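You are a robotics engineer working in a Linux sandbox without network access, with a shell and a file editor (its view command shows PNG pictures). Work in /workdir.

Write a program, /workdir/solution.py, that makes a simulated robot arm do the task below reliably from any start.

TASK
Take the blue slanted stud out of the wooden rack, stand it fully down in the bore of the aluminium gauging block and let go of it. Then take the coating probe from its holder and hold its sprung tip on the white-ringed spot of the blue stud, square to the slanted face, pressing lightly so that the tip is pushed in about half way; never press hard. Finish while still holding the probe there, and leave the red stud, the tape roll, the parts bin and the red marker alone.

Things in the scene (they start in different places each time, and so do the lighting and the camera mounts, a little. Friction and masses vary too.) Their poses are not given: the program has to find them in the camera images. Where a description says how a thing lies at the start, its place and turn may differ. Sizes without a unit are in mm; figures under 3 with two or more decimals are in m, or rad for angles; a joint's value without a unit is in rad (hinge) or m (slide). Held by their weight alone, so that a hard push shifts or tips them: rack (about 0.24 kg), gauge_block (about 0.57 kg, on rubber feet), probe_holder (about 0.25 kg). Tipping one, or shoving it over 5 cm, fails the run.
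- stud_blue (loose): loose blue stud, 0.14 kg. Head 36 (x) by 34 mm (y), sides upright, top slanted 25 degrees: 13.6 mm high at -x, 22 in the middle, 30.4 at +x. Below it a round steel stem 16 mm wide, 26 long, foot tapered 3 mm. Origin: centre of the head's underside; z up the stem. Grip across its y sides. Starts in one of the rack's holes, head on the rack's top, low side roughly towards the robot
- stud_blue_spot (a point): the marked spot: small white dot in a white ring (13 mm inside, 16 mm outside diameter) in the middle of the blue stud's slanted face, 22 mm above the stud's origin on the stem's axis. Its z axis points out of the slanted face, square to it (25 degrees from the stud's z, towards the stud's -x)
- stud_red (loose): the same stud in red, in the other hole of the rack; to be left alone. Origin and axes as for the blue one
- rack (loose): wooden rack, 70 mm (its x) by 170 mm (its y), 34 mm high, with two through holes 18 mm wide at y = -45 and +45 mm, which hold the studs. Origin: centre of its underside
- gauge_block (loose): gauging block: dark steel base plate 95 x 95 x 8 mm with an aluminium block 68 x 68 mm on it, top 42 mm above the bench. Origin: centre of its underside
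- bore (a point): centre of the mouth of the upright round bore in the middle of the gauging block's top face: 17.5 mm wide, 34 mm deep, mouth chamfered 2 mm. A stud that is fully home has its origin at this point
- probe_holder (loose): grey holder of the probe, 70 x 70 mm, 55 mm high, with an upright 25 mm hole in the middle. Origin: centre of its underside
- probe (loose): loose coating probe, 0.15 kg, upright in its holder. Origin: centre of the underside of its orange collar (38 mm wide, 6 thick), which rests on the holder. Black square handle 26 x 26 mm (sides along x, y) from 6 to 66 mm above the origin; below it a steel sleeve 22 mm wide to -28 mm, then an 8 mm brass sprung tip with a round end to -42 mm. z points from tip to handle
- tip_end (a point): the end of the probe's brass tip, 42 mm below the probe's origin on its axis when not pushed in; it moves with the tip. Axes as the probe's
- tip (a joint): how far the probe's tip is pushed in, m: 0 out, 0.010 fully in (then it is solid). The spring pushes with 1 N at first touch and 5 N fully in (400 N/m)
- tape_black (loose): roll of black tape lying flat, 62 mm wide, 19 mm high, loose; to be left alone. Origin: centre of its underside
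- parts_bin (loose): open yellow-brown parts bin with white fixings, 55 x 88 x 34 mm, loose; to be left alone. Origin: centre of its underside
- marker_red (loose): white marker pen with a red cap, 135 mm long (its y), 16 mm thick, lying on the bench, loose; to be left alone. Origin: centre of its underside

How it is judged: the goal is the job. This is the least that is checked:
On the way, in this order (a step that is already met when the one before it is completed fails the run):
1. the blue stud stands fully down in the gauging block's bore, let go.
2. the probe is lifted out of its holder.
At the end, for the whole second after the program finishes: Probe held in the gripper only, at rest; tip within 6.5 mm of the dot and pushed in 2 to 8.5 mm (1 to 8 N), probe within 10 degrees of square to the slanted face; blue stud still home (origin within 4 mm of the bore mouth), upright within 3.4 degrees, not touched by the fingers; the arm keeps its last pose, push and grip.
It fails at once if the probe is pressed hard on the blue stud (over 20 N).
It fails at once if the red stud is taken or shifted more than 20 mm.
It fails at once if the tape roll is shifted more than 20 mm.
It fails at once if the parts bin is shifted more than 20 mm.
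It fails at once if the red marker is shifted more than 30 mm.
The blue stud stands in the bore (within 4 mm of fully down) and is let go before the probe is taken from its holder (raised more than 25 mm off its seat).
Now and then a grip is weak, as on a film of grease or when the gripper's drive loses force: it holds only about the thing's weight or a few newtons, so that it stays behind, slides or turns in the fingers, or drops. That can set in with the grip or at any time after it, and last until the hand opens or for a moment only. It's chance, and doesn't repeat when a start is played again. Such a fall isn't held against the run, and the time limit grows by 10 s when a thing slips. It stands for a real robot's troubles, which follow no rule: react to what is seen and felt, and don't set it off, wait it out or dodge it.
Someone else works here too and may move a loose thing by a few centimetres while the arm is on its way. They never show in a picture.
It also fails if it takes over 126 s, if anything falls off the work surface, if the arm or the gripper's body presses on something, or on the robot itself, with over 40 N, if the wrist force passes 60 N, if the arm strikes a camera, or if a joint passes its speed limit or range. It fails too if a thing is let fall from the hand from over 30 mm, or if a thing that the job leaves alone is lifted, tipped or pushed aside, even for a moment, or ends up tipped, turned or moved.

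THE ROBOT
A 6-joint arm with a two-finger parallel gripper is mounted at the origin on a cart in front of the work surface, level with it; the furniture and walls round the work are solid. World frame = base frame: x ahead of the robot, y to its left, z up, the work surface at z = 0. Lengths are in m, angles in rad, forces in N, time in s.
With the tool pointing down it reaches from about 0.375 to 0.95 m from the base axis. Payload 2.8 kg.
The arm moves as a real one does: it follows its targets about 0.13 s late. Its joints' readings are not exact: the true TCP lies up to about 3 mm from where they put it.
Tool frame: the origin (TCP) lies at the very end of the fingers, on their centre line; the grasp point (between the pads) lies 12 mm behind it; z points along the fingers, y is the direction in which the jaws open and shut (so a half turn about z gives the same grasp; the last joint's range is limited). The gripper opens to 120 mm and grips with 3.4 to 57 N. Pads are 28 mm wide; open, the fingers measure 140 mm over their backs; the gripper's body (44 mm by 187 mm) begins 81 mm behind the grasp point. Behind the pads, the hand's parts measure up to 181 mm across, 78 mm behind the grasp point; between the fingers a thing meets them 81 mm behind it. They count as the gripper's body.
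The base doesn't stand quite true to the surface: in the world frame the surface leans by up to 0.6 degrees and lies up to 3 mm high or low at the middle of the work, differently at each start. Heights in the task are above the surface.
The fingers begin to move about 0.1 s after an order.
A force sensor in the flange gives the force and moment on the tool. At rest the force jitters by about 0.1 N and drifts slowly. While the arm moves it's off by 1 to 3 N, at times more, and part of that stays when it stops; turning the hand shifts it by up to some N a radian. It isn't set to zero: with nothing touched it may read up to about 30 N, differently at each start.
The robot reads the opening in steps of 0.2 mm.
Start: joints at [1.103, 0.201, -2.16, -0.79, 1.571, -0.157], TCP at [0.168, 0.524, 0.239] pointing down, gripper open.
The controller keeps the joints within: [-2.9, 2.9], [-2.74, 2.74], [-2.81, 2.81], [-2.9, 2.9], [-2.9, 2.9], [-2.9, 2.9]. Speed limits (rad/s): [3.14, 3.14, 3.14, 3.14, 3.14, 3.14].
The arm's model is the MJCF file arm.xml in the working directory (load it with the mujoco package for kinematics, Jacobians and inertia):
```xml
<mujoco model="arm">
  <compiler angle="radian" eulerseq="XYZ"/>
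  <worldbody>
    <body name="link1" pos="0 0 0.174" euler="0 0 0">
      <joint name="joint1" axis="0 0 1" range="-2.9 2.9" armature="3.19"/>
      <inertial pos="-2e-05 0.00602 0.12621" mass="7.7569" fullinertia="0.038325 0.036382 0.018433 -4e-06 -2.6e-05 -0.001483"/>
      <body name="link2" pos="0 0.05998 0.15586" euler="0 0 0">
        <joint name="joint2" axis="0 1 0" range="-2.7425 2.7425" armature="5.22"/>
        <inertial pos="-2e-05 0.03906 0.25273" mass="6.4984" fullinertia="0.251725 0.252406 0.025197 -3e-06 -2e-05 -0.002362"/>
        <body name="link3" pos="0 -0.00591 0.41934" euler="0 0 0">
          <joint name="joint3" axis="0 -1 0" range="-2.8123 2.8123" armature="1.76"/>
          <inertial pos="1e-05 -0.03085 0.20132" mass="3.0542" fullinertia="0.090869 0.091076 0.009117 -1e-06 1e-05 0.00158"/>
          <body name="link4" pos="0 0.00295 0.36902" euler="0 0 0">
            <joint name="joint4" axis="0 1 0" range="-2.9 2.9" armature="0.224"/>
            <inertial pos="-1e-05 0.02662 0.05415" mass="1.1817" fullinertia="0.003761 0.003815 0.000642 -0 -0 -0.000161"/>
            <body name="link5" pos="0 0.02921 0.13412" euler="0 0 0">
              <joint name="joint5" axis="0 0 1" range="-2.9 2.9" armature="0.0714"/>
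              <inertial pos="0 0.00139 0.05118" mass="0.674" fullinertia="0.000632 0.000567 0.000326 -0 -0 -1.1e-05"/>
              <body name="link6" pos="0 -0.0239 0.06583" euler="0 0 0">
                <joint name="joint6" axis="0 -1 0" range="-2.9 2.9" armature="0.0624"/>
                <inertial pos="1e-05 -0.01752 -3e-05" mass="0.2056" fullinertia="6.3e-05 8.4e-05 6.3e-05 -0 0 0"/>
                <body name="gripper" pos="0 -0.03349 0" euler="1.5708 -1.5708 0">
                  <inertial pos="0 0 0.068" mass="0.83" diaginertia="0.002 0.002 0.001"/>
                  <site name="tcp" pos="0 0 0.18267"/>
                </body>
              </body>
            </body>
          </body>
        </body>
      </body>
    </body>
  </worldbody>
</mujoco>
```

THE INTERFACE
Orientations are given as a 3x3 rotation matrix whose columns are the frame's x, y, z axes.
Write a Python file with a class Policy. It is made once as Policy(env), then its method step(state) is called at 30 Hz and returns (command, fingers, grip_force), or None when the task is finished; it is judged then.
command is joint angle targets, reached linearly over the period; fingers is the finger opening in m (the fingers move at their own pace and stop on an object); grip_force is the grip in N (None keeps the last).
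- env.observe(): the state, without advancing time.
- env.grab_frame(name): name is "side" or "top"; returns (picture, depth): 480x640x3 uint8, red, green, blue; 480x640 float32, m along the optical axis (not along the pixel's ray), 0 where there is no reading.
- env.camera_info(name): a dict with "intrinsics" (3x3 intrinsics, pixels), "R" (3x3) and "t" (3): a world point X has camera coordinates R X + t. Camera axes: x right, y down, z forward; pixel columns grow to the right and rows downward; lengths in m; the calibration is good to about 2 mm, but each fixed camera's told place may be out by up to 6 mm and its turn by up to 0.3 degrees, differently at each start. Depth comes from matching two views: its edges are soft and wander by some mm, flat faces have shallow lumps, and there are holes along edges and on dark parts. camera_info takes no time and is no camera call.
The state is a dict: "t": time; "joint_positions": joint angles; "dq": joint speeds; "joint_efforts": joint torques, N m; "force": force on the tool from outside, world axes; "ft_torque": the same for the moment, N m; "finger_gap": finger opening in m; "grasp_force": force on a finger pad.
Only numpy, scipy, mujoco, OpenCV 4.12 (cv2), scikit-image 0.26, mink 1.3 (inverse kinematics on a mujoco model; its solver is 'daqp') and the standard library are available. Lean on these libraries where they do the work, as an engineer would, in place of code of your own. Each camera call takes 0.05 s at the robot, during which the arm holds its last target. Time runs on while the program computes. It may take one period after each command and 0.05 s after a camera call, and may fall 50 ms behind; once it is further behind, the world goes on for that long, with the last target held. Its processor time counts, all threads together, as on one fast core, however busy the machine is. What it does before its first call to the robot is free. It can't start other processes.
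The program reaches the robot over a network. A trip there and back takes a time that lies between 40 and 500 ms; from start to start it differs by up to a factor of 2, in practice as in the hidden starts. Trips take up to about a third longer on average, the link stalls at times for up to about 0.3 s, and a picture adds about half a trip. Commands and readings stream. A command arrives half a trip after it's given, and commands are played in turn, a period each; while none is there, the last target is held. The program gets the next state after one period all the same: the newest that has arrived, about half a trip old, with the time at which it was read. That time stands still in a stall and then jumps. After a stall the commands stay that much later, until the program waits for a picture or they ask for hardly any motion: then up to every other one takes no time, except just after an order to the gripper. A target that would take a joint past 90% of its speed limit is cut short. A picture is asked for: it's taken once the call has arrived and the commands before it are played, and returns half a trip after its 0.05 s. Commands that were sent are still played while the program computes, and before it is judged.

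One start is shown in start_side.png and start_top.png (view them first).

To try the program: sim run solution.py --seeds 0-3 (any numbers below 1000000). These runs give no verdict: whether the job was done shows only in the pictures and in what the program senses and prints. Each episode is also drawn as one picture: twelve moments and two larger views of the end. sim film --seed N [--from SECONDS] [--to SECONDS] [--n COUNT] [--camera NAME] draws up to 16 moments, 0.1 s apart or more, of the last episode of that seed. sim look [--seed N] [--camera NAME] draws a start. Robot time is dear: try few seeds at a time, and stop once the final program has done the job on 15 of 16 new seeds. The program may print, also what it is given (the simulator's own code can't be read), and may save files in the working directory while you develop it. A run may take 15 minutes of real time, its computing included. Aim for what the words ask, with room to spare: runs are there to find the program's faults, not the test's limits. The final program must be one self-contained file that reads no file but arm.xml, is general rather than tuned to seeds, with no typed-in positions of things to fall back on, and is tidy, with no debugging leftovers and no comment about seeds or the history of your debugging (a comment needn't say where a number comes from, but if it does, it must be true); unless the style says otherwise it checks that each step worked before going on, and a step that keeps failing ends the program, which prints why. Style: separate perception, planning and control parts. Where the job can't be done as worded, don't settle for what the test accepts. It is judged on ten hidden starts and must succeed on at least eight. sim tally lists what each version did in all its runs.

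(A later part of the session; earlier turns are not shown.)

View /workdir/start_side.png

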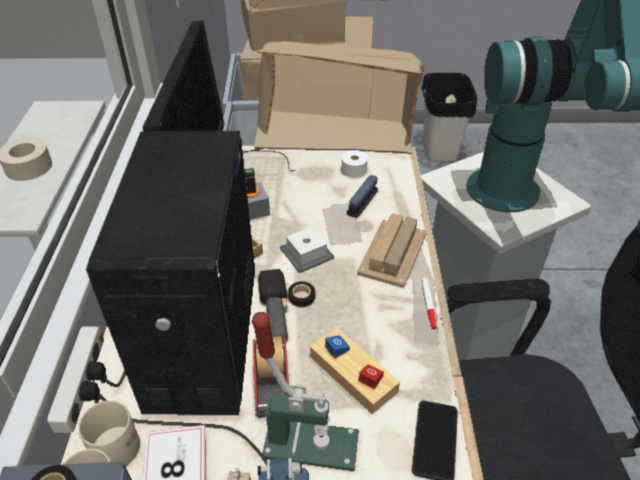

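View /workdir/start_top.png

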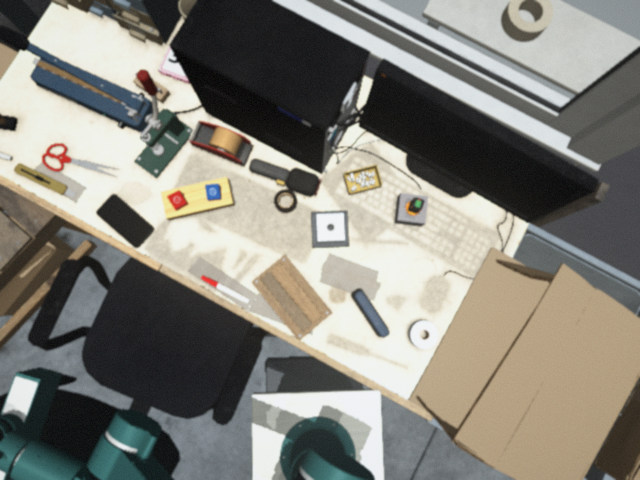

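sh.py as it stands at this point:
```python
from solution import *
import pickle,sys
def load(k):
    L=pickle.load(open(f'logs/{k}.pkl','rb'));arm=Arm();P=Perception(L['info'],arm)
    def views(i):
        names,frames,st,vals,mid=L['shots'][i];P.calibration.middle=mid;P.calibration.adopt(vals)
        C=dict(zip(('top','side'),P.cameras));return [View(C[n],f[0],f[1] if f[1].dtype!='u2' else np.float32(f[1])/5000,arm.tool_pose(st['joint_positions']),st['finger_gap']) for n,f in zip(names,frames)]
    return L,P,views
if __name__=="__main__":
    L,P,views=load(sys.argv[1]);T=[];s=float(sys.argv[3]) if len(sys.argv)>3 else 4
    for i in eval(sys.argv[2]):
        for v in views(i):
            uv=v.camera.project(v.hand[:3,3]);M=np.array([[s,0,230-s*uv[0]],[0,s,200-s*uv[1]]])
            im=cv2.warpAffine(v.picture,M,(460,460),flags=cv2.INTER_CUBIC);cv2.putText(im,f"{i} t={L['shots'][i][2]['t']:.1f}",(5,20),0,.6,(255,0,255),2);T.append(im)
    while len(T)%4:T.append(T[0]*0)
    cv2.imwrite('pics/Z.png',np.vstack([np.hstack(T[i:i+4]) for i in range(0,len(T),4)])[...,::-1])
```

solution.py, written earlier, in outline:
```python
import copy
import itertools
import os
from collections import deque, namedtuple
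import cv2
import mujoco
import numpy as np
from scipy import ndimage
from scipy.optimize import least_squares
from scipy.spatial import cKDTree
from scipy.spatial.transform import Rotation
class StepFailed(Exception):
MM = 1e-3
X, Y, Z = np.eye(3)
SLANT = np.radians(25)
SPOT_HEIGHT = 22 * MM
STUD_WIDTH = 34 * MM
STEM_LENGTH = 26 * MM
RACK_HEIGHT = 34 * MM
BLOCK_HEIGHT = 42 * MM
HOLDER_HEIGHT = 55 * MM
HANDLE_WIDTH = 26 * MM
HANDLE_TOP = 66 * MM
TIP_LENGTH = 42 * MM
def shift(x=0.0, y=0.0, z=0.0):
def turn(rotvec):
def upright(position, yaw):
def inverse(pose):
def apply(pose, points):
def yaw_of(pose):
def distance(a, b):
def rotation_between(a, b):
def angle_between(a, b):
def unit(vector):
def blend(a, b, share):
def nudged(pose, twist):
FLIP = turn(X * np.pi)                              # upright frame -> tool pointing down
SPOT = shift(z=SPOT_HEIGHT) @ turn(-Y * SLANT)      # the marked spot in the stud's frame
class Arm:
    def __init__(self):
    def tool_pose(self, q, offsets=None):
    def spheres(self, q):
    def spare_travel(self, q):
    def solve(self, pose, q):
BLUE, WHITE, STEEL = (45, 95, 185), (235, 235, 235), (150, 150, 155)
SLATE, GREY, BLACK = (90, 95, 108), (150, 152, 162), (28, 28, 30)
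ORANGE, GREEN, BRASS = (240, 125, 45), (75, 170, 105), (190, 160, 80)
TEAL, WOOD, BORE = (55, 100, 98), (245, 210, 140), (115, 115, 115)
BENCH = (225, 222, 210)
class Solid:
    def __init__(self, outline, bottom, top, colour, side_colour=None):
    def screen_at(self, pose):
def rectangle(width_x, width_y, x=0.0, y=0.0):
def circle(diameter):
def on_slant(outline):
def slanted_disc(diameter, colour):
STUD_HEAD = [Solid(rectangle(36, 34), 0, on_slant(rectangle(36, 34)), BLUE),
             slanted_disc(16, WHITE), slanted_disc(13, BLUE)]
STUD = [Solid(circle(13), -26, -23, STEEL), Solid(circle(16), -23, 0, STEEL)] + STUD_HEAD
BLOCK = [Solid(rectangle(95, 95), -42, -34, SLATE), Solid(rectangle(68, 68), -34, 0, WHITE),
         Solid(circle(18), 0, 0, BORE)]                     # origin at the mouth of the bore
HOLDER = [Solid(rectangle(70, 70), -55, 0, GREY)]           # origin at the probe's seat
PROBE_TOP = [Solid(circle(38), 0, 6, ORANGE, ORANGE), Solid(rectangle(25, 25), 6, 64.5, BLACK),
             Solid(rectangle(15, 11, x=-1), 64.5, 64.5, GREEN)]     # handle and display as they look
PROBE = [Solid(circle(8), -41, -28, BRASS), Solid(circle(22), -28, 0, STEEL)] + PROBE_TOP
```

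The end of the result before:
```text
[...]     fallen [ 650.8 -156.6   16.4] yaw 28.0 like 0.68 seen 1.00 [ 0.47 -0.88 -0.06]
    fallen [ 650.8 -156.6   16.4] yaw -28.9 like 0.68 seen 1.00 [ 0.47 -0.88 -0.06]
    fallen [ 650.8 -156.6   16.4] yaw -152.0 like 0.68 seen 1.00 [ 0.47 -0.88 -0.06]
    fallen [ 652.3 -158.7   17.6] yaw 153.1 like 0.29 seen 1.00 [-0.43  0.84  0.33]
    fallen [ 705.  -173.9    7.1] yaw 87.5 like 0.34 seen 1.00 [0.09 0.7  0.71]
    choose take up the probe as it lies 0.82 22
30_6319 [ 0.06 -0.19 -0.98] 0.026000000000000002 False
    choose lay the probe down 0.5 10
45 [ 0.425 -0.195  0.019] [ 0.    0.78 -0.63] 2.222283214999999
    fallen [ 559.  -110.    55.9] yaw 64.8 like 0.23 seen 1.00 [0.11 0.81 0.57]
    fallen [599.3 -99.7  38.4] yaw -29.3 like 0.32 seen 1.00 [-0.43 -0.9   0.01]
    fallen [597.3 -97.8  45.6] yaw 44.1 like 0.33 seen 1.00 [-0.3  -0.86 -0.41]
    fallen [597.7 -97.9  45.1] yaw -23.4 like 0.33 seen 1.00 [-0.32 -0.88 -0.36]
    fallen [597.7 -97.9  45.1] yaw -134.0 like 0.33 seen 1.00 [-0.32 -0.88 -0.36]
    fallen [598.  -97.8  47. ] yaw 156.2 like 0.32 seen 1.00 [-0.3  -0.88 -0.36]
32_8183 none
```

```bash
cd /workdir; cat > t9.py <<'E'
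from sh import *
import solution,time
solution.trace=lambda *a:None
L,P,views=load('32_8183')
for i in (-4,-3,-2):
  V=views(i);part=PROBE_PART
  for pos in P.blobs(V[0],is_orange):
    poses = [upright(pos - 0.012 * Z, yaw) @ rest for rest in part.rests[3:] for yaw in np.radians(np.arange(0, 360, 20))]
    m=max(search(V[0],Subject(PROBE),poses,Z,.02),key=score_of);print(i,pos.round(3),round(m.score,2),m.pose[:3,2].round(2))
L,P,views=load('27_3002');V=views(-1);part=STUD_PART
pose=P.find_fallen(V,part);q=L['shots'][-1][2]['joint_positions'];pl=Planner(P.arm,P.cameras);pl.set_obstacles(P.obstacles(V,q))
pl.forget(apply(pose, np.outer(np.linspace(*part.span, 8), Z)), 0.03)
tool=list(pl.side_grasps(part,pose,[0],[np.pi/2,-np.pi/2]))[0][0];print(tool.round(3))
X_=apply(inverse(tool),pl.points);print((X_[(abs(X_[:,0])<.016)&(abs(X_[:,1])<.045)&(X_[:,2]>-.1)]*1e3).round())
E
python t9.py
```

```text
-4 [0.643 0.284 0.049] 0.44 [-0.14 -0.81  0.57]
-4 [ 0.541 -0.157  0.034] 0.58 [0.14 0.81 0.57]
-4 [ 0.554 -0.116  0.063] 0.58 [0.1  0.56 0.82]
-4 [0.737 0.195 0.062] 0.43 [-0.1   0.56  0.82]
-3 [0.642 0.283 0.052] 0.45 [-0.14 -0.81  0.57]
-3 [0.74  0.2   0.061] 0.45 [ 0.5   0.86 -0.1 ]
-2 [0.643 0.283 0.047] 0.45 [-0.14 -0.81  0.57]
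-2 [ 0.541 -0.157  0.031] 0.58 [0.17 0.94 0.31]
-2 [ 0.554 -0.116  0.063] 0.6 [0.1  0.56 0.82]
[[-0.165  0.986  0.006  0.561]
 [ 0.986  0.165 -0.018 -0.057]
 [-0.019  0.002 -1.     0.014]
 [ 0.     0.     0.     1.   ]]
[[-11. -36.  -2.]
 [ -1. -35.  -2.]
 [ -4. -35.  -4.]
 [-10. -30.  -2.]
 [  2.  35.  -0.]]
```

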